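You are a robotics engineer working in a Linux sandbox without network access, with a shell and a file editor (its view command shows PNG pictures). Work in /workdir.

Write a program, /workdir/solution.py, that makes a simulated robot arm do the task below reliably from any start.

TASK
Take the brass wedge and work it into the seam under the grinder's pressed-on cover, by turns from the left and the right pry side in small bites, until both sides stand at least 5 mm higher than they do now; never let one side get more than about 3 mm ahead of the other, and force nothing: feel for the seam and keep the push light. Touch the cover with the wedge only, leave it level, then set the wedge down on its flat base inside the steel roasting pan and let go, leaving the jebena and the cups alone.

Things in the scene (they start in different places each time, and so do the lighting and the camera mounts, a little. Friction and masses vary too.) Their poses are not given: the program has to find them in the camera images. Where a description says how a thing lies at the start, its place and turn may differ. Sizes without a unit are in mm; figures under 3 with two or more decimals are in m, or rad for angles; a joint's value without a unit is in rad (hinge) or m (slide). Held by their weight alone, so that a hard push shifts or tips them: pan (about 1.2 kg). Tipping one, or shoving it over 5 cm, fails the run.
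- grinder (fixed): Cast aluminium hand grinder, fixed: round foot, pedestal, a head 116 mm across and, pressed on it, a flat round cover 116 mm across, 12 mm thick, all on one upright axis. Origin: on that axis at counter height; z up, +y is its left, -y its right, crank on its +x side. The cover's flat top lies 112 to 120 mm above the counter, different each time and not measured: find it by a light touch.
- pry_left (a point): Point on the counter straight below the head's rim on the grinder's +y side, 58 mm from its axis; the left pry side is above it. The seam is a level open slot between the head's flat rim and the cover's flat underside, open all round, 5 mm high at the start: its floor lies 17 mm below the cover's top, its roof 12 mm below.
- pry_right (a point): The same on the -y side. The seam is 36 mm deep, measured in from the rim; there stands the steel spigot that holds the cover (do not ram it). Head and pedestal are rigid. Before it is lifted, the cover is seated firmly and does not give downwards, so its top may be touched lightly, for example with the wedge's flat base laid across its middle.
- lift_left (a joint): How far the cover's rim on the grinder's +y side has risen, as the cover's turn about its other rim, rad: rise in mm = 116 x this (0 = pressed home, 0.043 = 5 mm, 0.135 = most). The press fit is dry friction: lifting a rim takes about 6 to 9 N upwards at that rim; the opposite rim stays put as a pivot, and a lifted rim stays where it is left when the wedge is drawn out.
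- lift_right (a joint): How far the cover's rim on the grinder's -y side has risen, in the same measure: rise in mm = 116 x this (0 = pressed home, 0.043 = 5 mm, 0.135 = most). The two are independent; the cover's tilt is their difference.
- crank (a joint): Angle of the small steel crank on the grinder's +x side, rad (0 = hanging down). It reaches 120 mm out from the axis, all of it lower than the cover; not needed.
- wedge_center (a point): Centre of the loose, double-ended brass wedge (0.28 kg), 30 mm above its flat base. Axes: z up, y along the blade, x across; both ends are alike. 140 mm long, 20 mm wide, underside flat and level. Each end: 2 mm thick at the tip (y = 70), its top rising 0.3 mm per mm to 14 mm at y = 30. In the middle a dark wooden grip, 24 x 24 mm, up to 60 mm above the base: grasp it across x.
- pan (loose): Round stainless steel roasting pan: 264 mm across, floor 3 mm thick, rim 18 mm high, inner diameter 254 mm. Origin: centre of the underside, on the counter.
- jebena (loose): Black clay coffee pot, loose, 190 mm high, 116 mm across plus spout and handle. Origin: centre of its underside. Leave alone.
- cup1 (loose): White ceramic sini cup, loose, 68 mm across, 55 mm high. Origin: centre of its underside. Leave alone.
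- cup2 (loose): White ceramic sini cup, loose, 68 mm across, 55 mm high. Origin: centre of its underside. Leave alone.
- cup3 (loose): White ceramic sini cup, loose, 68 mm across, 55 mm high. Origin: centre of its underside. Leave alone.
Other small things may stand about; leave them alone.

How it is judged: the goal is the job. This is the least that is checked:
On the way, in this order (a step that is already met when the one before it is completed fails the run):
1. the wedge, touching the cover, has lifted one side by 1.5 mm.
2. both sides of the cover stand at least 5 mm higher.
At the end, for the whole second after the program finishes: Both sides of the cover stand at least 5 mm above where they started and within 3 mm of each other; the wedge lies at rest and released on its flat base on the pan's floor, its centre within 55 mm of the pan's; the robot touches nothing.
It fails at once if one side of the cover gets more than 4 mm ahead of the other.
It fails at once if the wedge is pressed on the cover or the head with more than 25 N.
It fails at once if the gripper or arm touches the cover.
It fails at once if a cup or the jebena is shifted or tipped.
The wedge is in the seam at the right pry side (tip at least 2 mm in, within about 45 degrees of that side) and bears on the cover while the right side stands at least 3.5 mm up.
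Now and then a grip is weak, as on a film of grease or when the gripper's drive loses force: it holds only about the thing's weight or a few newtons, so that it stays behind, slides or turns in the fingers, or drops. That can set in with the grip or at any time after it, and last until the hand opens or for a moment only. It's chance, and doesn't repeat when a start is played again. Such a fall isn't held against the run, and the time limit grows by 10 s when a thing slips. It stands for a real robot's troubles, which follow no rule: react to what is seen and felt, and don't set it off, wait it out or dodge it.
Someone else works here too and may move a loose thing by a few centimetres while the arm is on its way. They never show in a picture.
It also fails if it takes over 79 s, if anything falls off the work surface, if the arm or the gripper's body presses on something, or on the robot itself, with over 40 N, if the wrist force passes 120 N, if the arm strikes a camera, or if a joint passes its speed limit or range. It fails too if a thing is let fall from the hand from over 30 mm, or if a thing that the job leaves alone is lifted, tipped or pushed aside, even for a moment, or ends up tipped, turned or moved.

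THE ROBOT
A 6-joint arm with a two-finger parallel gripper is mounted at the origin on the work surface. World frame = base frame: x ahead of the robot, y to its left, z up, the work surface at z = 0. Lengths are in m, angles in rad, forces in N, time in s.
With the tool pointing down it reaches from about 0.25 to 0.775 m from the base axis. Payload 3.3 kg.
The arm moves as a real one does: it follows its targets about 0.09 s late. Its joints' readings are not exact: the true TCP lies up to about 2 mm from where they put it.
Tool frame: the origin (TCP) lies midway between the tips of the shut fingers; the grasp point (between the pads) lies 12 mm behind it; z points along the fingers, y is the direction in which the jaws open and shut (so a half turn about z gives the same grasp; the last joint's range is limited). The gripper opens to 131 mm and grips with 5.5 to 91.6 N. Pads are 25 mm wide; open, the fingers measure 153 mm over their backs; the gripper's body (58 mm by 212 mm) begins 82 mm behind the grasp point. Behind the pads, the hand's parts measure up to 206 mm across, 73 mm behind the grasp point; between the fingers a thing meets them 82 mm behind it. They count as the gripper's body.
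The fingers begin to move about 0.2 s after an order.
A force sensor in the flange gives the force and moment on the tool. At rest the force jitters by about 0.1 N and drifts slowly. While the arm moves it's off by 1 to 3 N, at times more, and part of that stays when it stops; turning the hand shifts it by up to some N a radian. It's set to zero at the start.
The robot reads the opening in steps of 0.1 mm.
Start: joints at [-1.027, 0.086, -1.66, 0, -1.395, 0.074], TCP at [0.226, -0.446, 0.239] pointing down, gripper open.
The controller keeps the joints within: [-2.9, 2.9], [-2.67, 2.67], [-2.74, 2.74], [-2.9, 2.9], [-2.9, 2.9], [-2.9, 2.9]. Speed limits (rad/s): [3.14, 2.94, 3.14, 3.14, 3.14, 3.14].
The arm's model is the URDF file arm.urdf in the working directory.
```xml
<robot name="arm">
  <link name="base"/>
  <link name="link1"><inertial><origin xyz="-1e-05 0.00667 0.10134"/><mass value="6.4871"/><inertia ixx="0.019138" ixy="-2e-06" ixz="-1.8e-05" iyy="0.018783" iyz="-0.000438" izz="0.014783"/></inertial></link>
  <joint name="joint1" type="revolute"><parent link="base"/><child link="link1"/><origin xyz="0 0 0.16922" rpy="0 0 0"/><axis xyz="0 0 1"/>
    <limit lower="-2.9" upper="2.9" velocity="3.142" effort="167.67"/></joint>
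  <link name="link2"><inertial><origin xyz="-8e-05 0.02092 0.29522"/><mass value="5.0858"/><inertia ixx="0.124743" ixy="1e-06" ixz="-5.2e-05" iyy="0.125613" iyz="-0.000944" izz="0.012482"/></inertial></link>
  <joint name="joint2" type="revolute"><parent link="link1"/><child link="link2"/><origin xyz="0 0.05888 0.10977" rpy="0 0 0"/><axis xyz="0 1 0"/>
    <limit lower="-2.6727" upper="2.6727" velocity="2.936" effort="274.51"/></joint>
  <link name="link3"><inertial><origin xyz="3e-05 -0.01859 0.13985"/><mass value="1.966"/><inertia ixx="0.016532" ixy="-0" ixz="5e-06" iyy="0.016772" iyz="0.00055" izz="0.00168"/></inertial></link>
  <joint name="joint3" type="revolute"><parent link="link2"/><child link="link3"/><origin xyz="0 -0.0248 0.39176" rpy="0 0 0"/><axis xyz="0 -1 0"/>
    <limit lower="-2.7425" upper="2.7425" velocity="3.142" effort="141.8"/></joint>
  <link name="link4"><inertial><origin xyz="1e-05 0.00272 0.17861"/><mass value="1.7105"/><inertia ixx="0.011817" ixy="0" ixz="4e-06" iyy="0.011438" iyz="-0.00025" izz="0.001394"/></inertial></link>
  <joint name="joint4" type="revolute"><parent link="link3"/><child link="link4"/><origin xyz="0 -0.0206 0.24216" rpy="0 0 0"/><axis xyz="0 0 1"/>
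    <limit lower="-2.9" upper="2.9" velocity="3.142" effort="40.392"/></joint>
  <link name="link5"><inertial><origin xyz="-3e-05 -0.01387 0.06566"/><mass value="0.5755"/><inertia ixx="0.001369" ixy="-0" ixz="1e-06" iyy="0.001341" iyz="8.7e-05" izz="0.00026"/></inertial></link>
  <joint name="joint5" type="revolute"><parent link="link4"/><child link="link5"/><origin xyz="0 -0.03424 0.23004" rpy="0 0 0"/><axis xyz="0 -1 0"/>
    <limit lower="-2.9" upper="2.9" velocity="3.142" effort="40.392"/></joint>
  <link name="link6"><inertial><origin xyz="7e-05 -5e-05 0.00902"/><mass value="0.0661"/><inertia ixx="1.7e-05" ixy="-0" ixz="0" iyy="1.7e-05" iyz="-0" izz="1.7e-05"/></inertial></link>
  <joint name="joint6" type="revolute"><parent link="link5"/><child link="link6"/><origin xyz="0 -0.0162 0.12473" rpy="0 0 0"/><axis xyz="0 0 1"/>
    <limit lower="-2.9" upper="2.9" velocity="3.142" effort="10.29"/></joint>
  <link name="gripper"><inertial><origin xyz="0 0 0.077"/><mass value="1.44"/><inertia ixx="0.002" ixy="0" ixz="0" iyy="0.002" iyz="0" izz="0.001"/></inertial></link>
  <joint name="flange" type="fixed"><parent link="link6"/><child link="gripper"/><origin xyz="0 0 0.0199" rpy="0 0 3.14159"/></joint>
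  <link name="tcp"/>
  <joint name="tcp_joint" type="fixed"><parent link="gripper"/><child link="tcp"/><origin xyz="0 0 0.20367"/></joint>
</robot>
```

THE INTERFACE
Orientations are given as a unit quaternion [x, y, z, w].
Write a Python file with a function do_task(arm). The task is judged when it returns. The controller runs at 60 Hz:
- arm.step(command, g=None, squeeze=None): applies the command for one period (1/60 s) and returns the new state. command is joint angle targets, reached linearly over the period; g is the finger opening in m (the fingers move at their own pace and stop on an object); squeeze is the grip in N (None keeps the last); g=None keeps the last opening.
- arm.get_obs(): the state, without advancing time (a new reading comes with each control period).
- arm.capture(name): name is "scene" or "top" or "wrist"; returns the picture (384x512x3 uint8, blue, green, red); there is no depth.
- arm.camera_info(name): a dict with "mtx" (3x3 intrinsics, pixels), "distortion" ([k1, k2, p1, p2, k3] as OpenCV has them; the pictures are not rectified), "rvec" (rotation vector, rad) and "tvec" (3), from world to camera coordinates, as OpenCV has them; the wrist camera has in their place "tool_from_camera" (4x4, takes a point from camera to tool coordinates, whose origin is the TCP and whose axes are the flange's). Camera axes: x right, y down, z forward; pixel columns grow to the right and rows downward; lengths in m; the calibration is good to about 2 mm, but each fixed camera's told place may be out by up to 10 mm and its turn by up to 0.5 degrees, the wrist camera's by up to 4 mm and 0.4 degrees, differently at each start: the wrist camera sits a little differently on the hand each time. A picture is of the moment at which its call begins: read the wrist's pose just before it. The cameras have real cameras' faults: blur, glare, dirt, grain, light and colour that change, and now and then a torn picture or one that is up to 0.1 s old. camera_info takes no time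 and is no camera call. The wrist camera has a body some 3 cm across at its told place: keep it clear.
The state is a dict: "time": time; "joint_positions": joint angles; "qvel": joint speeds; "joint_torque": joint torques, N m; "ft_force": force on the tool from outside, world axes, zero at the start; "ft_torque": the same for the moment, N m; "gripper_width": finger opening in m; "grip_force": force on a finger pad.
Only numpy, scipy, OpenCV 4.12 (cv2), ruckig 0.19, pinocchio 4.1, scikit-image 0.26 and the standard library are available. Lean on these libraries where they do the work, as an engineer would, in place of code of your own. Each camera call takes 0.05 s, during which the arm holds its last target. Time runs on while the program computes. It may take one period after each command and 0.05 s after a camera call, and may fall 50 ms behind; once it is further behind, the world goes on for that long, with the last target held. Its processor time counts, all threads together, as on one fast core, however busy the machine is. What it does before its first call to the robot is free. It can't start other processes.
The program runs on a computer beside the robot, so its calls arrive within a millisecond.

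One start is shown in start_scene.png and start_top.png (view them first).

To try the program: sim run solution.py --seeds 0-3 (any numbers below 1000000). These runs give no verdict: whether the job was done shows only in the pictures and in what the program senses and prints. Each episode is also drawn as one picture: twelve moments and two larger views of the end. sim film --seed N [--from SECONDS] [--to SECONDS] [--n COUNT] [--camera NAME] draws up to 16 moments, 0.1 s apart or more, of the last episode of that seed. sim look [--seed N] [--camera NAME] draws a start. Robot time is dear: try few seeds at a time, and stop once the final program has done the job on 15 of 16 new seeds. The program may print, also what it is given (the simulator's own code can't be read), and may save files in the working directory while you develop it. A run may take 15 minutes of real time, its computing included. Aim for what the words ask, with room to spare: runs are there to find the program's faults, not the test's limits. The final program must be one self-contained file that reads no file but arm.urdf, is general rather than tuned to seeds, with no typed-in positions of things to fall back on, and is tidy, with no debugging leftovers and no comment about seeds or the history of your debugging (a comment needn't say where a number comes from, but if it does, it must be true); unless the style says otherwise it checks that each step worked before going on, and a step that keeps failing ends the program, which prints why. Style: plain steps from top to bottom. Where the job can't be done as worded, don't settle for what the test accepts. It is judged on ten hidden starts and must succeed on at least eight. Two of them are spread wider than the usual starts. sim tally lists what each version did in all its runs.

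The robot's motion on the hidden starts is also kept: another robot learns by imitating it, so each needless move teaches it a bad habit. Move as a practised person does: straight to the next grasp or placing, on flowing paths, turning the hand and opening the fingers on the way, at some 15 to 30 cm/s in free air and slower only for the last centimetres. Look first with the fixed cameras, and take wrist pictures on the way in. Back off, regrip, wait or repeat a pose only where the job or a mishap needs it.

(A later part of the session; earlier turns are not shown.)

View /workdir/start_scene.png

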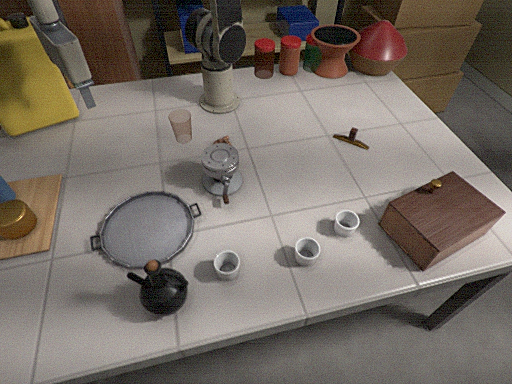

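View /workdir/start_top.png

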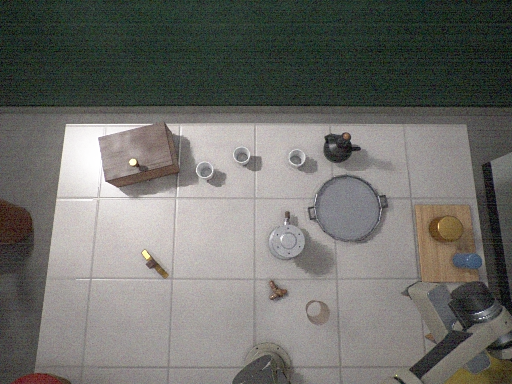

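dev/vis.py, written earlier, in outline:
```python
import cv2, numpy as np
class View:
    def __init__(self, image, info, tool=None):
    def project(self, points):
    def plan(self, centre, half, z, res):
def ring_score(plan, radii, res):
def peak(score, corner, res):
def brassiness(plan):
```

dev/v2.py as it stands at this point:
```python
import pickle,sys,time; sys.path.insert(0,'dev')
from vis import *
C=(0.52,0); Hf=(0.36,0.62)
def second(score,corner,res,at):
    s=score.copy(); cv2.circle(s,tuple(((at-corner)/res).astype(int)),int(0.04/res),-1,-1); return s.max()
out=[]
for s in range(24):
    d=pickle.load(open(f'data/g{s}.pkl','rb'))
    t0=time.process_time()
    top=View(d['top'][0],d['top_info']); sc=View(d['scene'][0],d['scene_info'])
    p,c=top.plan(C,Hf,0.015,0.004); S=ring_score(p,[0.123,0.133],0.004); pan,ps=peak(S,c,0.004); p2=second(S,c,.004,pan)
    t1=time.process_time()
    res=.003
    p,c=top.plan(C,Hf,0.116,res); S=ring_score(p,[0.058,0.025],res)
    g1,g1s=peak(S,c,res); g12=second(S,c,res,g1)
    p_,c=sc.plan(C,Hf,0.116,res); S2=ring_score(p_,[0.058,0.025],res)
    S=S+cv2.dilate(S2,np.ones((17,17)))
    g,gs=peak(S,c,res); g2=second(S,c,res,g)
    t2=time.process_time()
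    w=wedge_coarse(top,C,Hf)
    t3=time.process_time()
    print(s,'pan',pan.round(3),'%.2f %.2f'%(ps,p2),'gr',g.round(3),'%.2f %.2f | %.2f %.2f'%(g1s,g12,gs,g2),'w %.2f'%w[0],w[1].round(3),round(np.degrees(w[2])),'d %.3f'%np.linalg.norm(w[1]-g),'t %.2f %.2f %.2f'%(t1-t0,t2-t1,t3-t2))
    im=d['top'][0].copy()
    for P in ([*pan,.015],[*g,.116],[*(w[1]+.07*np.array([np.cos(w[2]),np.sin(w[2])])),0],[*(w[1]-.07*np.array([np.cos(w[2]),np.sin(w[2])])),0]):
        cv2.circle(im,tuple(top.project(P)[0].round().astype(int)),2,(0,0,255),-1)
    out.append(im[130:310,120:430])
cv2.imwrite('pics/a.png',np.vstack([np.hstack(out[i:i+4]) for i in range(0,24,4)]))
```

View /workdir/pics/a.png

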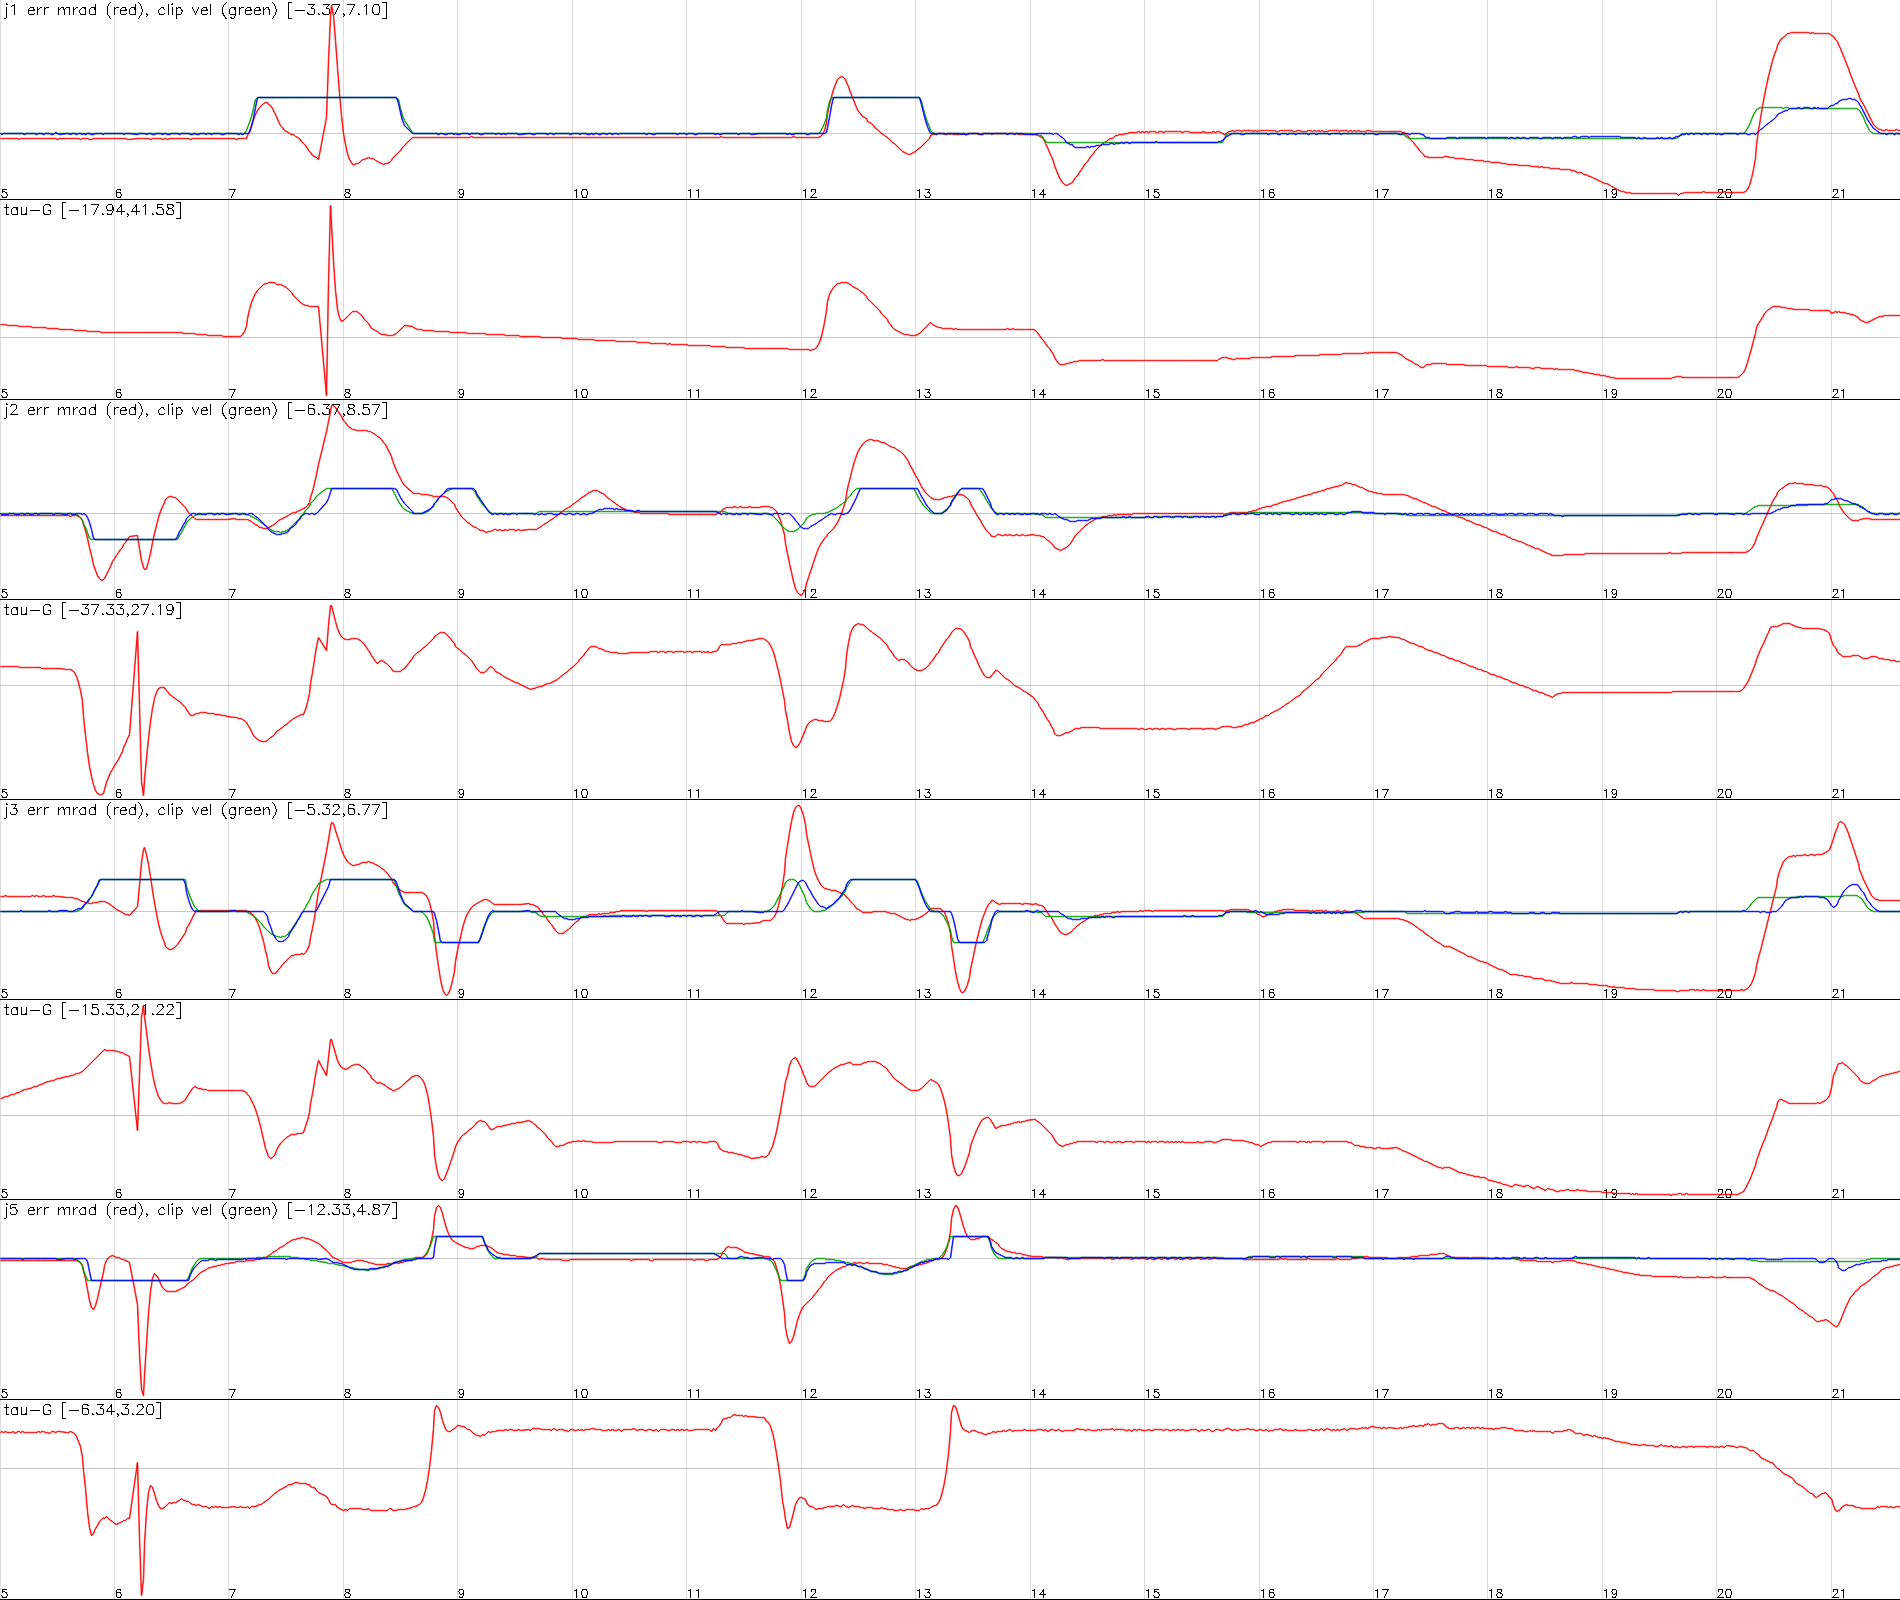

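```bash
cd /workdir; cat > dev/p3.py <<'E'
exec(open('dev/p2.py').read().split('S=[]')[0])
np.set_printoptions(precision=3,suppress=True,linewidth=200)
Vm=np.gradient(M,t,axis=0)
for j in range(6):
    e=(Q-M)[:,j]
    for (a,b) in ((9.7,11.2),(11.95,13.9),(14.05,16.7),(17.3,20.0)):
        m=(t>a)&(t<b)
        I=np.cumsum((Qd-M)[:,j])/60
        vr=np.r_[0,np.diff(Q[:,j])/np.diff(t)]
        A=np.c_[e,-Vm[:,j],vr,I,np.ones_like(e)][m]
        x=np.linalg.lstsq(A,(tau-G)[m,j],rcond=None)[0]
        print(j+1,a,x,'res',np.std(A@x-(tau-G)[m,j]).round(3))
# friction
Am=np.gradient(Vm,t,axis=0)
dyn=np.array([pin.rnea(model,data,m,v,a).copy() for m,v,a in zip(M,Vm,Am)])
for j in range(6):
    m=(abs(Vm[:,j])>0.006)&(t<16.7)&(t>1)
    A=np.c_[np.sign(Vm[:,j]),Vm[:,j],Am[:,j],np.ones(len(t))][m]
    if m.sum()>10:
        x=np.linalg.lstsq(A,(tau-dyn)[m,j],rcond=None)[0]; print(j+1,x,np.std(A@x-(tau-dyn)[m,j]))
print(pin.crba(model,data,M[-1]).diagonal())
E
python dev/p3.py
```

```text
1 9.7 [-165.639    0.928   -0.    9575.126  -33.524] res 0.025
1 11.95 [ 2962.292   146.405   -96.035 11152.706   -36.118] res 1.0
1 14.05 [ 2301.229   208.258   -21.131 11003.891   -36.628] res 0.312
1 17.3 [2406.913  177.977  -39.728  -84.464   -5.022] res 0.095
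2 9.7 [ 3772.48    277.336  2214.327 15414.969  -155.951] res 0.133
2 11.95 [2501.912  231.171   55.146 5915.39   -61.16 ] res 2.296
2 14.05 [ 3645.597   293.068   -43.191 16646.033  -187.881] res 0.256
2 17.3 [4017.927  248.786 -108.91   -44.499   10.325] res 0.137
3 9.7 [ 1964.494   113.697 -1334.092  8414.373   -46.499] res 0.068
3 11.95 [ 2134.793   108.907   -63.476 10255.412   -44.349] res 0.326
3 14.05 [1913.073  123.42   -74.285 9916.765  -43.382] res 0.135
3 17.3 [1914.      89.938  -63.804   -4.519   -5.606] res 0.061
4 9.7 [ 578.284   15.892    0.    2312.273    0.118] res 0.029
4 11.95 [-1410.855     1.131    -0.     1717.442    -0.029] res 0.038
4 14.05 [  43.42     7.151    0.    2302.2      0.269] res 0.026
4 17.3 [458.241  16.647   0.     76.429  -1.285] res 0.029
5 9.7 [267.446   2.802  -2.288 -92.224   1.916] res 0.025
5 11.95 [ 712.187   26.095  -29.761 2697.115   -2.626] res 0.312
5 14.05 [91.322  9.54   2.16  -5.056  1.95 ] res 0.028
5 17.3 [543.135  12.115 -16.685 -23.231   2.009] res 0.023
6 9.7 [  40.67     4.934    0.    1867.99     0.165] res 0.022
6 11.95 [  117.732    10.44      0.689 -1141.624    -0.573] res 0.106
6 14.05 [ 223.139    4.488  -16.961 1638.444    1.48 ] res 0.042
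6 17.3 [230.707   5.78  -10.469  53.992  -0.271] res 0.026
1 [ 6.953  6.323  4.453 -0.073] 2.0881084173336184
2 [13.087 12.377 11.442 -1.47 ] 1.6454490199570213
3 [6.134 7.037 3.86  0.914] 0.8734185704899246
5 [ 1.942  0.742  0.361 -0.003] 0.15285723764092038
6 [0.347 0.106 0.029 0.002] 0.06686596247639551
[1.561 2.277 1.03  0.075 0.078 0.001]
```

```bash
cd /workdir; cat > dev/v3.py <<'E'
import pickle,sys,time; sys.path.insert(0,'dev')
from vis import *
C=(0.52,0); Hf=(0.36,0.62)
out=[]
for s in range(24):
    d=pickle.load(open(f'data/g{s}.pkl','rb'))
    top=View(d['top'][0],d['top_info']); sc=View(d['scene'][0],d['scene_info'])
    res=.003
    p,c=top.plan(C,Hf,0.116,res); S=ring_score(p,[0.058,0.025],res)
    p_,c=sc.plan(C,Hf,0.116,res); S2=ring_score(p_,[0.058,0.025],res)
    g,gs=peak(S+cv2.dilate(S2,np.ones((17,17))),c,res)
    p,c=top.plan(g,0.14,0.116,0.0012)
    out.append(np.rot90(p[::-1],1)[:, ::1].clip(0,255).astype(np.uint8))
cv2.imwrite('pics/a.png',np.vstack([np.hstack(out[i:i+6]) for i in range(0,24,6)]))
log,pics=pickle.load(open('data/e1.pkl','rb'))
ims=[cv2.resize(p[3][60:330,130:370],None,fx=3,fy=3,interpolation=cv2.INTER_CUBIC) for p in pics if p[0] in('close','touch')]
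cv2.imwrite('pics/b.png',np.hstack(ims))
E
python dev/v3.py
```

View /workdir/pics/a.png

View /workdir/pics/b.png

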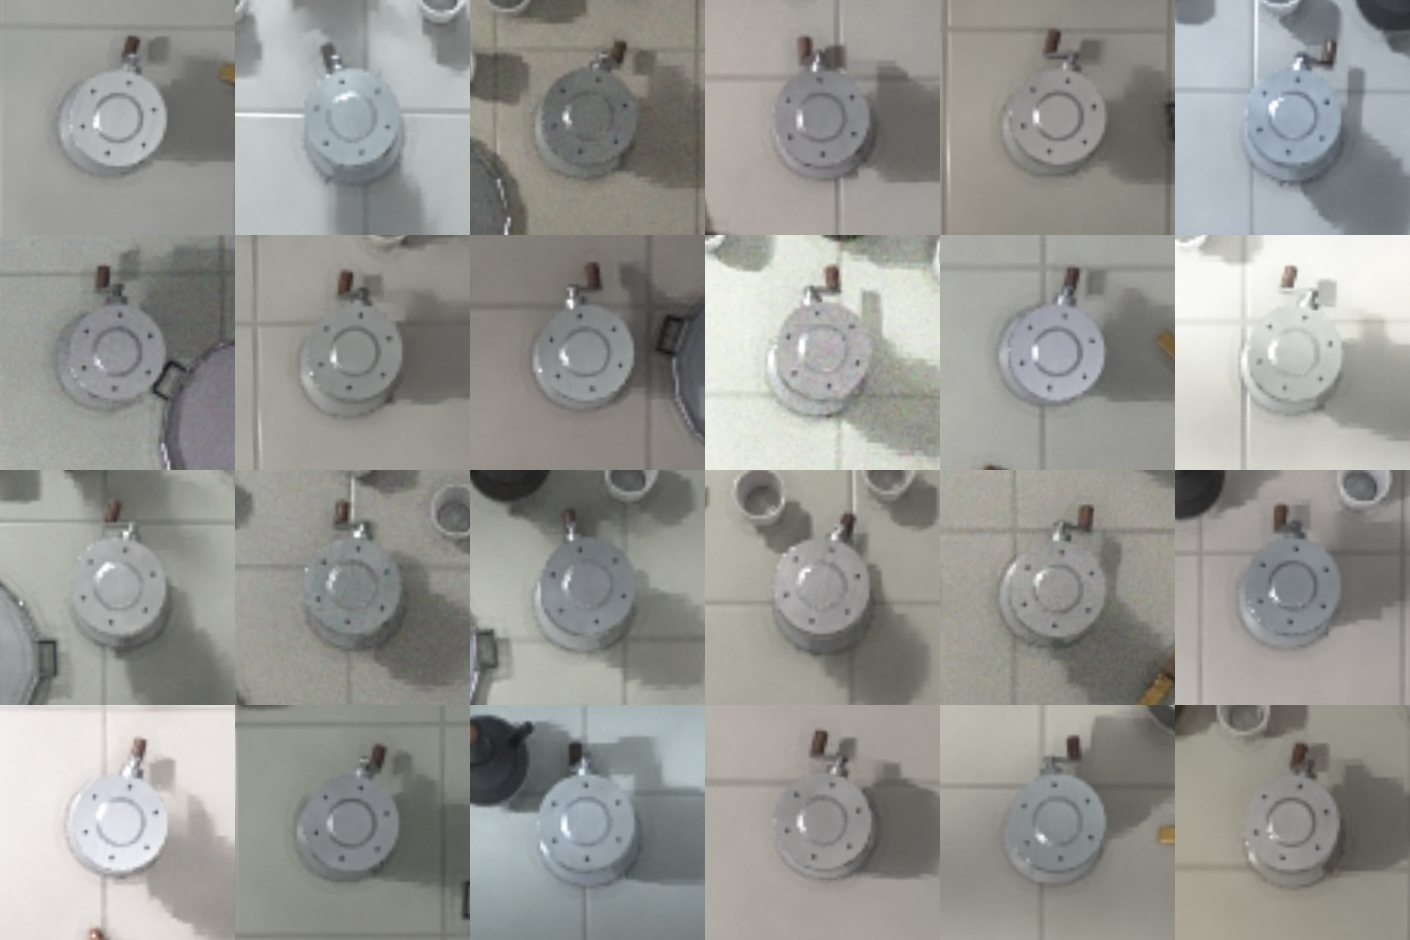

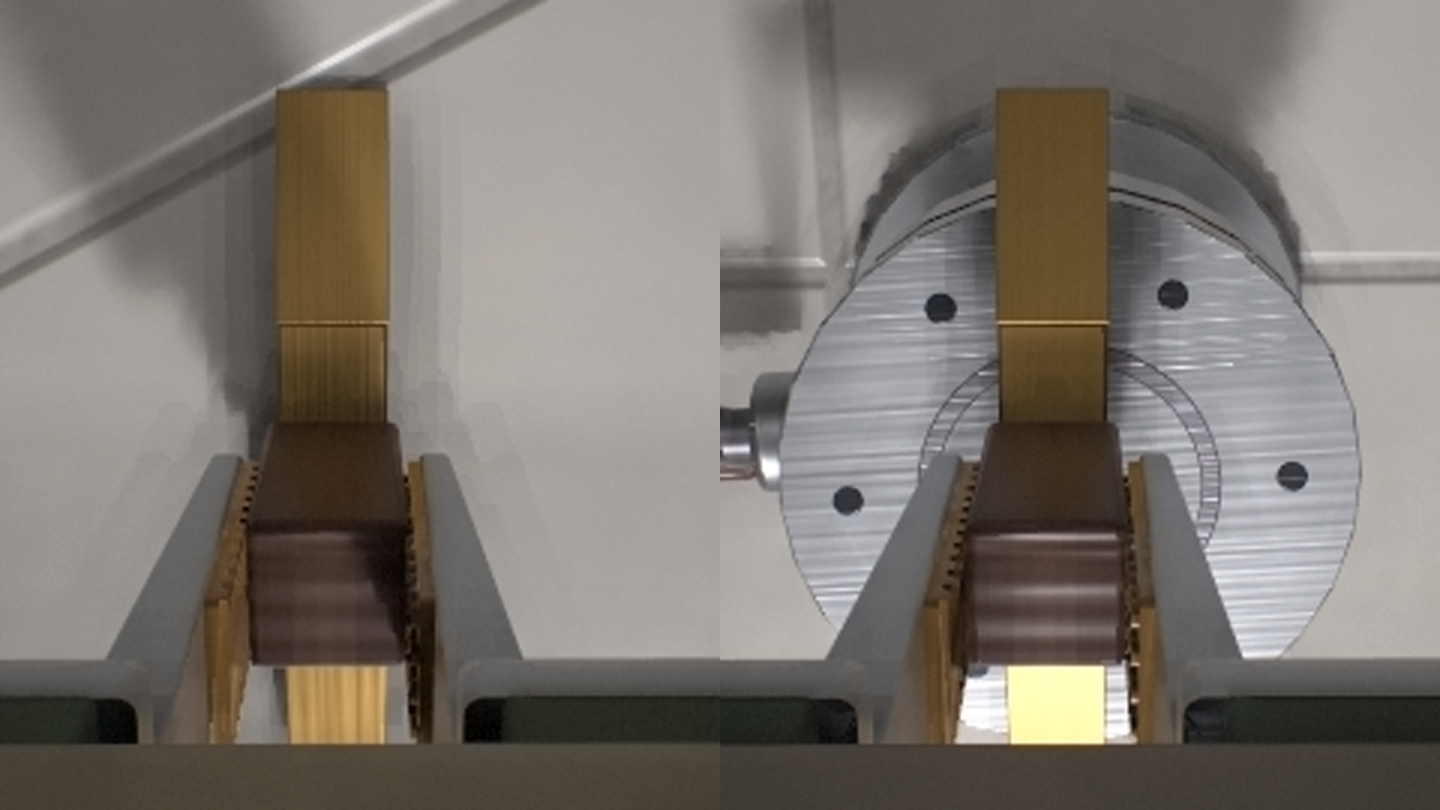

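```bash
cd /workdir; cat > dev/a_head.py <<'E'
"""Pry the grinder's cover up with the brass wedge, then lay the wedge in the pan.

Units are m, rad, N and s. The hand always points down; its pose is (x, y, z, heading), where
the heading is that of the tool's x axis: along the held blade, towards the wrist camera.
"""
from collections import deque
from itertools import product

import cv2
import numpy as np
import pinocchio as pin
import ruckig

cv2.setNumThreads(1)

# The things
COVER_RADIUS = 0.058
COVER_TOP_MIN, COVER_TOP_MAX = 0.112, 0.120
SCREW_RADIUS = 0.0445           # the circle of six dark screws on the cover, one above the crank
SEAM_FLOOR = 0.017              # below the top of the seated cover
SEAM_GAP = 0.005
BLADE_HALF, TIP_THICKNESS, SLOPE = 0.070, 0.002, 0.3
GRIP_WIDTH, GRIP_TOP = 0.024, 0.060
PAN_FLOOR = 0.003
WORK_CENTRE, WORK_HALF = (0.52, 0.0), (0.36, 0.62)      # the stretch of counter that is searched

# The job
GRASP_HEIGHT = 0.034            # TCP above the wedge's base: keeps the hand's body above the cover
OPENING, SQUEEZE = 0.070, 80.0
BITES = (0.0021, 0.0042, 0.0063, 0.0063)                # rise to reach, on alternate sides
DT = 1 / 60


class Failure(Exception):
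    """A step cannot be done."""


def direction(angle):
    return np.array([np.cos(angle), np.sin(angle)])


def nearest(angle, target, period=np.pi):
    """The equivalent of angle, modulo period, that lies nearest to target."""
    return angle + period * np.round((target - angle) / period)


E
cat > dev/b_vision.py <<'E'
# ---------------------------------------------------------------- seeing

class View:
    """A picture and the camera's pose. For the wrist camera, also the tool's pose and opening."""

    def __init__(self, image, info, tool=None, opening=None):
        self.image, self.mtx, self.distortion = image, info["mtx"], info["distortion"]
        self.tool, self.opening = tool, opening
        if tool is None:
            self.rot, self.shift = cv2.Rodrigues(info["rvec"])[0], info["tvec"]
        else:
            pose = np.linalg.inv(tool @ info["tool_from_camera"])
            self.rot, self.shift = pose[:3, :3], pose[:3, 3]
        self.eye = -self.rot.T @ self.shift

    def tool_pixels(self, points):
        """Where points given in tool coordinates appear."""
        world = np.array(list(points)) @ self.tool[:3, :3].T + self.tool[:3, 3]
        rvec = cv2.Rodrigues(self.rot)[0]
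        return cv2.projectPoints(world, rvec, self.shift, self.mtx, self.distortion)[0][:, 0]

    def unhidden(self):
        """1 where the picture shows the scene, 0 where it shows the robot's own hand."""
        mask = np.ones(self.image.shape[:2], np.float32)
        if self.tool is not None:
            parts = [product((0.033, -0.03), (-0.11, 0.11), (-0.094,))]
            for side in (-1, 1):
                inner = self.opening / 2 - 0.004
                ys = side * np.array([inner, inner + 0.019, inner + 0.060])
                parts.append(product((-0.017, 0.017), ys[:2], (0.003, -0.094)))
                parts.append(product((-0.017, 0.021), ys[::2], (-0.080, -0.094)))
            for part in parts:
                outline = cv2.convexHull(self.tool_pixels(part).astype(np.int32))
                cv2.fillConvexPoly(mask, outline, 0)
        return mask


class Plan:
    """A view redrawn as a map of the level plane at height z: columns along x, rows along y."""

    def __init__(self, view, centre, half, z, res):
        cells = np.round(np.broadcast_to(half, 2) / res).astype(int)
        self.res, self.corner = res, np.asarray(centre[:2]) - cells * res
        grid = np.array([[res, 0, self.corner[0]], [0, res, self.corner[1]], [0, 0, z]])
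        to_camera = view.rot @ grid + np.outer(view.shift, [0, 0, 1])
        maps = cv2.initUndistortRectifyMap(view.mtx, view.distortion, np.linalg.inv(to_camera),
                                           np.eye(3), tuple(2 * cells + 1), cv2.CV_32FC1)
        colour = cv2.remap(view.image, *maps, cv2.INTER_LINEAR, borderMode=cv2.BORDER_REPLICATE)
        self.blue, self.green, self.red = cv2.split(np.log(colour.astype(np.float32) + 12))
        self.grey = (self.blue + self.green + self.red) / 3
        self.seen = cv2.remap(view.unhidden(), *maps, cv2.INTER_NEAREST)

    def blur(self, layer, sigma):
        return cv2.GaussianBlur(layer, (0, 0), sigma / self.res)

    def sample(self, layer, points):
        """The layer's values at points given as complex numbers x + iy."""
        cells = (np.atleast_2d(points) - complex(*self.corner)) / self.res
        return cv2.remap(layer, np.float32(cells.real), np.float32(cells.imag), cv2.INTER_LINEAR)

    def peak(self, score):
        _, best, _, cell = cv2.minMaxLoc(score)
        return self.corner + np.array(cell) * self.res, best

    def ring_score(self, radii):
        """For each cell, how well edges of either sign run along circles about it (0 to 1)."""
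        grey = cv2.GaussianBlur(self.grey, (0, 0), 0.8)
        gx, gy = (cv2.Sobel(grey, -1, dx, 1 - dx, scale=1 / 8) for dx in (1, 0))
        weight = self.seen / (gx * gx + gy * gy + 0.02 ** 2)
        size = int(max(radii) / self.res) + 3
        y, x = np.mgrid[-size:size + 1, -size:size + 1]
        ring = sum(np.exp(-0.5 * (np.hypot(x, y) - radius / self.res) ** 2) for radius in radii)
        ring /= ring.sum()
        twice = 2 * np.arctan2(y, x)
        return (correlate((gx * gx - gy * gy) * weight, ring * np.cos(twice))
                + correlate(2 * gx * gy * weight, ring * np.sin(twice)))


def correlate(layer, kernel):
    return cv2.filter2D(layer, -1, np.float32(kernel), borderType=cv2.BORDER_CONSTANT)


def find_pan(view, centre, half):
    """The pan's centre and the score of its rim."""
    plan = Plan(view, centre, np.add(half, 0.14), 0.015, 0.004)
    score = plan.ring_score((0.123, 0.133))
    border = int(0.14 / plan.res)
    score[:border] = score[-border:] = score[:, :border] = score[:, -border:] = 0
    return plan.peak(score)


def find_jebena(view):
    """The middle of the darkest round patch of the pot's size."""
    plan = Plan(view, WORK_CENTRE, WORK_HALF, 0.06, 0.006)
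    around = [np.roll(plan.blur(plan.grey, 0.015), np.int32(15 * direction(angle)), (0, 1))
              for angle in np.arange(8) * np.pi / 4]
    return plan.peak(np.sort(around, axis=0)[2] - plan.blur(plan.grey, 0.028))[0]


def find_screws(plan, centre, reach, sigma):
    """Fit the cover's screws: their centre, their turn modulo 60 degrees, scale and count."""
    grey = plan.blur(plan.grey, sigma)
    xx, yy, xy = (cv2.Sobel(grey, -1, *order) for order in ((2, 0), (0, 2), (1, 1)))
    spots = np.maximum(xx + yy - np.hypot(xx - yy, 2 * xy), 0) * plan.seen
    pattern = SCREW_RADIUS * np.exp(1j * np.arange(6) * np.pi / 3)
    steps = np.arange(-reach, reach + 1e-6, 0.0015)
    centres = (complex(*centre) + steps + 1j * steps[:, None]).ravel()
    evidence = np.sqrt(spots)
    best = -1
    for turn in np.exp(1j * np.radians(np.arange(0, 60, 2))):
        score = plan.sample(evidence, centres[:, None] + turn * pattern).sum(1)
        if score.max() > best:
            best, screws = score.max(), centres[score.argmax()] + turn * pattern
    steps = np.linspace(-0.003, 0.003, 13)
    patches = screws[:, None] + (steps + 1j * steps[:, None]).ravel()
    weights = plan.sample(spots, patches)
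    strength = weights.max(1)
    found = strength > 0.4 * np.sort(strength)[-3]
    weights = np.maximum(weights - strength[:, None] / 2, 0)[found]
    screws = (weights * patches[found]).sum(1) / weights.sum(1)
    turn, middle = np.polyfit(pattern[found], screws, 1)
    count = np.sum(abs(screws - turn * pattern[found] - middle) < 0.001)
    return np.array([middle.real, middle.imag]), np.angle(turn), abs(turn), count


def find_grinder(top, scene):
    """The grinder's axis and the direction of its crank."""
    z = (COVER_TOP_MIN + COVER_TOP_MAX) / 2
    plan, second = (Plan(view, WORK_CENTRE, WORK_HALF, z, 0.003) for view in (top, scene))
    circles = (COVER_RADIUS, 0.025)
    agreement = cv2.dilate(second.ring_score(circles), np.ones((17, 17)))
    centre, score = plan.peak(plan.ring_score(circles) + agreement)
    if score < 0.6:
        return None
    centre, turn, _, _ = find_screws(Plan(top, centre, 0.07, z, 0.001), centre, 0.006, 0.0025)

    # The crank lies under the screw that has the shaft's edges and the red-brown knob beyond it.
    plan = Plan(top, centre, 0.16, 0.075, 0.002)
    axis = complex(*centre)
    wood = 2 * plan.red - plan.green - plan.blue - plan.grey / 2
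    knob = plan.blur(wood, 0.005) - plan.blur(wood, 0.015)
    edges = abs(plan.blur(plan.grey, 0.002) - plan.blur(plan.grey, 0.006))
    knob_area = (np.linspace(0.098, 0.112, 4) + 1j * np.linspace(-0.03, 0.03, 21)[:, None])
    shaft_area = (np.linspace(0.070, 0.085, 6) + 1j * np.linspace(-0.01, 0.01, 9)[:, None])
    turns = turn + np.arange(6) * np.pi / 3
    scores = [plan.sample(knob, axis + spin * knob_area).mean(1).max()
              * plan.sample(edges, axis + spin * shaft_area).mean() for spin in np.exp(1j * turns)]
    return centre, turns[np.argmax(scores)]


def wedge_parts(on_side):
    """Corners of blade and grip as (along, across, up), standing or lying on a side."""
    blade = [(end * along, side * 0.010, up) for end, side in product((-1, 1), repeat=2)
             for along, up in ((BLADE_HALF, 0), (BLADE_HALF, TIP_THICKNESS), (0.030, 0.014))]
    half = GRIP_WIDTH / 2
    parts = [np.array(blade), np.array(list(product((-half, half), (-half, half), (0.014, GRIP_TOP))))]
    return [p[:, [0, 2, 1]] + (0, 0, 0.011) for p in parts] if on_side else parts


def match_wedge(view, centre, reach, headings, res, floor=0.0, on_side=False):
    """Slide the wedge's outline over the warm-coloured parts of a view: (score, place, heading)."""
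    z, size = floor + 0.007, int(0.095 / res)
    plan = Plan(view, centre, np.add(reach, size * res), z, res)
    warmth = (plan.red + plan.green) / 2 - plan.blue + (plan.red - plan.green) / 2
    warmth = np.clip((warmth - np.median(warmth[plan.seen > 0])) / 0.3, 0, 1)
    evidence = (warmth - 0.4) * plan.seen
    near, far = (cv2.getStructuringElement(cv2.MORPH_ELLIPSE, (2 * round(r / res) + 1,) * 2)
                 for r in (0.002, 0.014))
    best = (-np.inf, None, None)
    for heading in headings:
        turn = pin.rpy.rpyToMatrix(0, 0, heading)
        shape = np.zeros((2 * size + 1,) * 2, np.uint8)
        for part in wedge_parts(on_side):
            rays = part @ turn.T + (*centre, floor) - view.eye
            flat = view.eye[:2] + rays[:, :2] * (z - view.eye[2]) / rays[:, 2:]
            cells = np.int32(16 * ((flat - centre) / res + size))
            cv2.fillConvexPoly(shape, cv2.convexHull(cells), 1, shift=4)
        around = cv2.dilate(shape, far) - cv2.dilate(shape, near)
        kernel = np.float32(shape / shape.sum() - around / around.sum())
        _, score, _, cell = cv2.minMaxLoc(cv2.matchTemplate(evidence, kernel, cv2.TM_CCORR))
        if score > best[0]:
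            best = (score, plan.corner + (np.array(cell) + size) * res, heading)
    return best


def wedge_marks(view):
    """Picture rows of the held wedge's tip and of its grip's front foot and rear top edge."""
    half = GRIP_WIDTH / 2
    marks = ((BLADE_HALF, TIP_THICKNESS), (half, 0.014), (-half, GRIP_TOP))
    pixels = view.tool_pixels((along, 0, GRASP_HEIGHT - up) for along, up in marks)
    colour_steps = ((-1, 0.5, 0.5), (1, -1.5, 0), (-1, 2, 0))       # of log blue, green, red
    rows = []
    for (column, row), step in zip(pixels.astype(int), colour_steps):
        first = row - 24
        strip = view.image[first:row + 24, column - 5:column + 6].mean(1)
        rise = np.convolve(np.log(strip + 12) @ step, [1, 2, 2, 1, 0, -1, -2, -2, -1], "valid")
        at = 1 + np.argmax(rise[1:-1])
        before, top, after = rise[at - 1:at + 2]
        fraction = np.clip((after - before) / (2 * (2 * top - before - after) + 1e-9), -1, 1)
        rows.append(first + 4 + at + fraction)
    return np.array(rows)


E
cat > dev/v4.py <<'E'
import pickle,sys,time
exec(open('dev/a_head.py').read()+open('dev/b_vision.py').read())
np.set_printoptions(precision=4,suppress=True,linewidth=200)
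out=[]
for s in range(24):
    d=pickle.load(open(f'data/g{s}.pkl','rb'))
    top=View(d['top'][0],d['top_info']); sc=View(d['scene'][0],d['scene_info'])
    t0=time.process_time()
    g,yaw=find_grinder(top,sc); t1=time.process_time(); j=find_jebena(top); pan,ps=find_pan(top,WORK_CENTRE,WORK_HALF); t2=time.process_time()
    w=match_wedge(top,WORK_CENTRE,WORK_HALF,np.radians(np.arange(0,180,10)),0.004); t3=time.process_time()
    rel=(j-g)@np.array([direction(yaw),direction(yaw+np.pi/2)]).T
    rw=(j-w[1])@np.array([direction(w[2]),direction(w[2]+np.pi/2)]).T
    print(s,g,'%.0f'%np.degrees(nearest(yaw,0,2*np.pi)),'jeb',rel,'jw',rw,'jp %.3f'%np.linalg.norm(j-pan),'pan %.2f'%ps,'w %.2f'%w[0],w[1],round(np.degrees(w[2])),'t %.2f %.2f %.2f'%(t1-t0,t2-t1,t3-t2))
    im=d['top'][0].copy()
    for P in ([*pan,.015],[*g,.116],[*(g+.07*direction(yaw)),.116],[*j,.06],[*(w[1]+.07*direction(w[2])),0],[*(w[1]-.07*direction(w[2])),0]):
        cv2.circle(im,tuple(cv2.projectPoints(np.array([P],float),cv2.Rodrigues(top.rot)[0],top.shift,top.mtx,top.distortion)[0].ravel().round().astype(int)),2,(0,0,255),-1)
    out.append(im[120:300,120:430])
cv2.imwrite('pics/a.png',np.vstack([np.hstack(out[i:i+4]) for i in range(0,24,4)]))
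log,pics=pickle.load(open('data/e1.pkl','rb'))
ims=[]
for tag,n,t,im,info,T,o in pics:
    if n!='wrist': continue
    v=View(im,info,T,o['gripper_width']); t0=time.process_time()
    if tag=='app': r=match_wedge(v,(.504,-.236),.05,1.047+np.radians(np.arange(-24,25,4)),.002)
    else: r=wedge_marks(v)
    if tag in('touch',) or (tag=='carry' and t>8): r=(r,find_screws(Plan(v,(.559,.057),.085,.1154,.0007),(.559,.057),.024,.002))
    print(tag,t,r,'%.3f'%(time.process_time()-t0))
    if t in (pics[6][2],pics[14][2]): ims.append((im*(0.5+0.5*v.unhidden()[...,None])).astype(np.uint8))
cv2.imwrite('pics/b.png',np.hstack(ims))
E
python dev/v4.py
```

View /workdir/pics/a.png

View /workdir/pics/b.png

```text
0 [ 0.4953 -0.1061] -17 jeb [0.2968 0.0991] jw [ 0.297  -0.1728] jp 0.426 pan 0.56 w 0.76 [ 0.544 -0.316] 70 t 0.06 0.03 0.04
1 [0.5948 0.0606] 15 jeb [ 0.267  -0.0367] jw [-0.3392  0.1192] jp 0.589 pan 0.64 w 0.58 [0.584 0.324] 160 t 0.06 0.03 0.03
2 [ 0.5638 -0.0293] -14 jeb [ 0.2284 -0.0053] jw [ 0.097  -0.3239] jp 0.440 pan 0.61 w 0.72 [ 0.552 -0.336] 120 t 0.06 0.03 0.03
3 [0.5593 0.0586] 3 jeb [ 0.1448 -0.2764] jw [ 0.1295 -0.1723] jp 0.633 pan 0.66 w 0.73 [ 0.504 -0.236] 60 t 0.05 0.03 0.03
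4 [ 0.5065 -0.0764] -15 jeb [ 0.2812 -0.0944] jw [-0.496 -0.19 ] jp 0.257 pan 0.64 w 0.60 [0.564 0.256] 90 t 0.05 0.03 0.03
5 [0.6087 0.0321] -8 jeb [ 0.1932 -0.1142] jw [ 0.1252 -0.3957] jp 0.465 pan 0.65 w 0.71 [0.592 0.26 ] 10 t 0.05 0.03 0.03
6 [ 0.5057 -0.1378] -4 jeb [ 0.2721 -0.0708] jw [-0.4418  0.4095] jp 0.383 pan 0.62 w 0.69 [0.408 0.252] 170 t 0.06 0.03 0.03
7 [ 0.5841 -0.0599] -9 jeb [ 0.2396 -0.1561] jw [-0.4209  0.5675] jp 0.333 pan 0.70 w 0.75 [0.48 0.38] 170 t 0.06 0.03 0.03
8 [ 0.4987 -0.0103] 10 jeb [ 0.2185 -0.2394] jw [ 0.0113 -0.466 ] jp 0.278 pan 0.62 w 0.77 [0.584 0.224] 20 t 0.06 0.03 0.03
9 [ 0.6161 -0.0607] 9 jeb [ 0.1994 -0.0807] jw [ 0.3972 -0.0191] jp 0.537 pan 0.69 w 0.73 [ 0.556 -0.4  ] 50 t 0.06 0.03 0.03
10 [ 0.4543 -0.0928] -12 jeb [0.2583 0.3606] jw [0.5859 0.1506] jp 0.268 pan 0.61 w 0.68 [ 0.432 -0.288] 40 t 0.05 0.02 0.02
11 [ 0.5346 -0.0391] -16 jeb [0.1401 0.2672] jw [ 0.5731 -0.0086] jp 0.423 pan 0.66 w 0.59 [ 0.448 -0.312] 60 t 0.04 0.02 0.02
12 [0.5606 0.0743] -11 jeb [0.211  0.0834] jw [ 0.493  -0.1218] jp 0.378 pan 0.62 w 0.75 [ 0.432 -0.252] 60 t 0.03 0.02 0.02
13 [0.6094 0.0534] -8 jeb [ 0.2431 -0.2556] jw [0.374 0.05 ] jp 0.681 pan 0.65 w 0.72 [ 0.44  -0.284] 0 t 0.04 0.02 0.02
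14 [ 0.6213 -0.022 ] 13 jeb [0.1782 0.0498] jw [0.368 0.422] jp 0.308 pan 0.68 w 0.74 [ 0.416 -0.356] 0 t 0.04 0.02 0.02
15 [0.6213 0.0519] -16 jeb [ 0.2279 -0.2331] jw [-0.2621 -0.2067] jp 0.684 pan 0.70 w 0.75 [ 0.484 -0.392] 170 t 0.04 0.02 0.02
16 [ 0.4912 -0.1178] -5 jeb [ 0.2487 -0.0932] jw [-0.2294 -0.2525] jp 0.473 pan 0.64 w 0.73 [ 0.392 -0.28 ] 140 t 0.04 0.02 0.02
17 [ 0.582  -0.0283] -5 jeb [0.1386 0.1237] jw [-0.0364 -0.5945] jp 0.363 pan 0.63 w 0.68 [ 0.32  -0.348] 140 t 0.04 0.02 0.02
18 [ 0.4484 -0.0401] -14 jeb [0.2388 0.2265] jw [ 0.244 -0.26 ] jp 0.636 pan 0.60 w 0.67 [0.492 0.38 ] 0 t 0.06 0.03 0.03
19 [ 0.525  -0.0589] -15 jeb [0.1716 0.1995] jw [-0.2546 -0.1196] jp 0.552 pan 0.71 w 0.71 [0.58 0.32] 100 t 0.06 0.02 0.03
20 [0.6045 0.0825] 1 jeb [0.0798 0.114 ] jw [-0.3248  0.0329] jp 0.511 pan 0.64 w 0.69 [0.388 0.34 ] 160 t 0.05 0.02 0.03
21 [0.5219 0.0956] -14 jeb [ 0.3105 -0.1302] jw [ 0.0755 -0.2254] jp 0.639 pan 0.75 w 0.75 [ 0.604 -0.256] 110 t 0.05 0.02 0.03
22 [ 0.5388 -0.036 ] 5 jeb [ 0.164 -0.194] jw [ 0.028 -0.182] jp 0.564 pan 0.63 w 0.74 [ 0.536 -0.244] 90 t 0.05 0.02 0.02
23 [0.6103 0.0615] -14 jeb [0.1365 0.1986] jw [-0.2358 -0.3585] jp 0.710 pan 0.63 w 0.64 [0.396 0.392] 100 t 0.04 0.02 0.02
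app 1.2833 (0.16113422811031342, array([ 0.514, -0.24 ]), np.float64(0.697934149601134)) 0.017
app 1.5333 (0.49726858735084534, array([ 0.48 , -0.234]), np.float64(1.047)) 0.016
app 1.75 (0.7736465930938721, array([ 0.49 , -0.204]), np.float64(1.1168131700797732)) 0.016
app 2.45 (0.8148725628852844, array([ 0.49 , -0.206]), np.float64(1.1168131700797732)) 0.016
app 3.15 (0.7232841849327087, array([ 0.488, -0.208]), np.float64(1.1168131700797732)) 0.016
app 3.85 (0.6577416062355042, array([ 0.488, -0.208]), np.float64(1.1168131700797732)) 0.016
app 4.4667 (0.5376386642456055, array([ 0.488, -0.206]), np.float64(1.1168131700797732)) 0.016
close 5.5167 [ 89.1214 199.6807 281.2161] 0.001
lift 6.1333 [ 89.9439 199.5243 281.2298] 0.000
lift 6.9833 [ 90.1624 199.5829 281.2018] 0.000
carry 7.7833 [ 90.7443 200.2993 281.1966] 0.000
carry 8.5333 (array([ 89.9495, 199.9503, 280.7758]), (array([0.557 , 0.0668]), np.float64(0.05274982770493971), np.float64(1.0043659080992358), np.int64(4))) 0.007
carry 9.55 (array([ 89.8248, 199.7988, 280.928 ]), (array([0.5568, 0.0668]), np.float64(0.05360176033360065), np.float64(1.0058462652255897), np.int64(4))) 0.007
touch 11.5667 (array([ 89.8681, 199.7796, 280.936 ]), (array([0.5569, 0.0667]), np.float64(0.052117730770873796), np.float64(1.0090813843743516), np.int64(4))) 0.007
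side 13.9667 [ 90.0403 199.7859 280.9966] 0.000
floor 17.1333 [100.3153 199.8428 281.2186] 0.000
bite 20.0833 [105.4048 199.3398 281.3311] 0.000
out 21.6 [ 89.2178 199.6824 281.0262] 0.000
```

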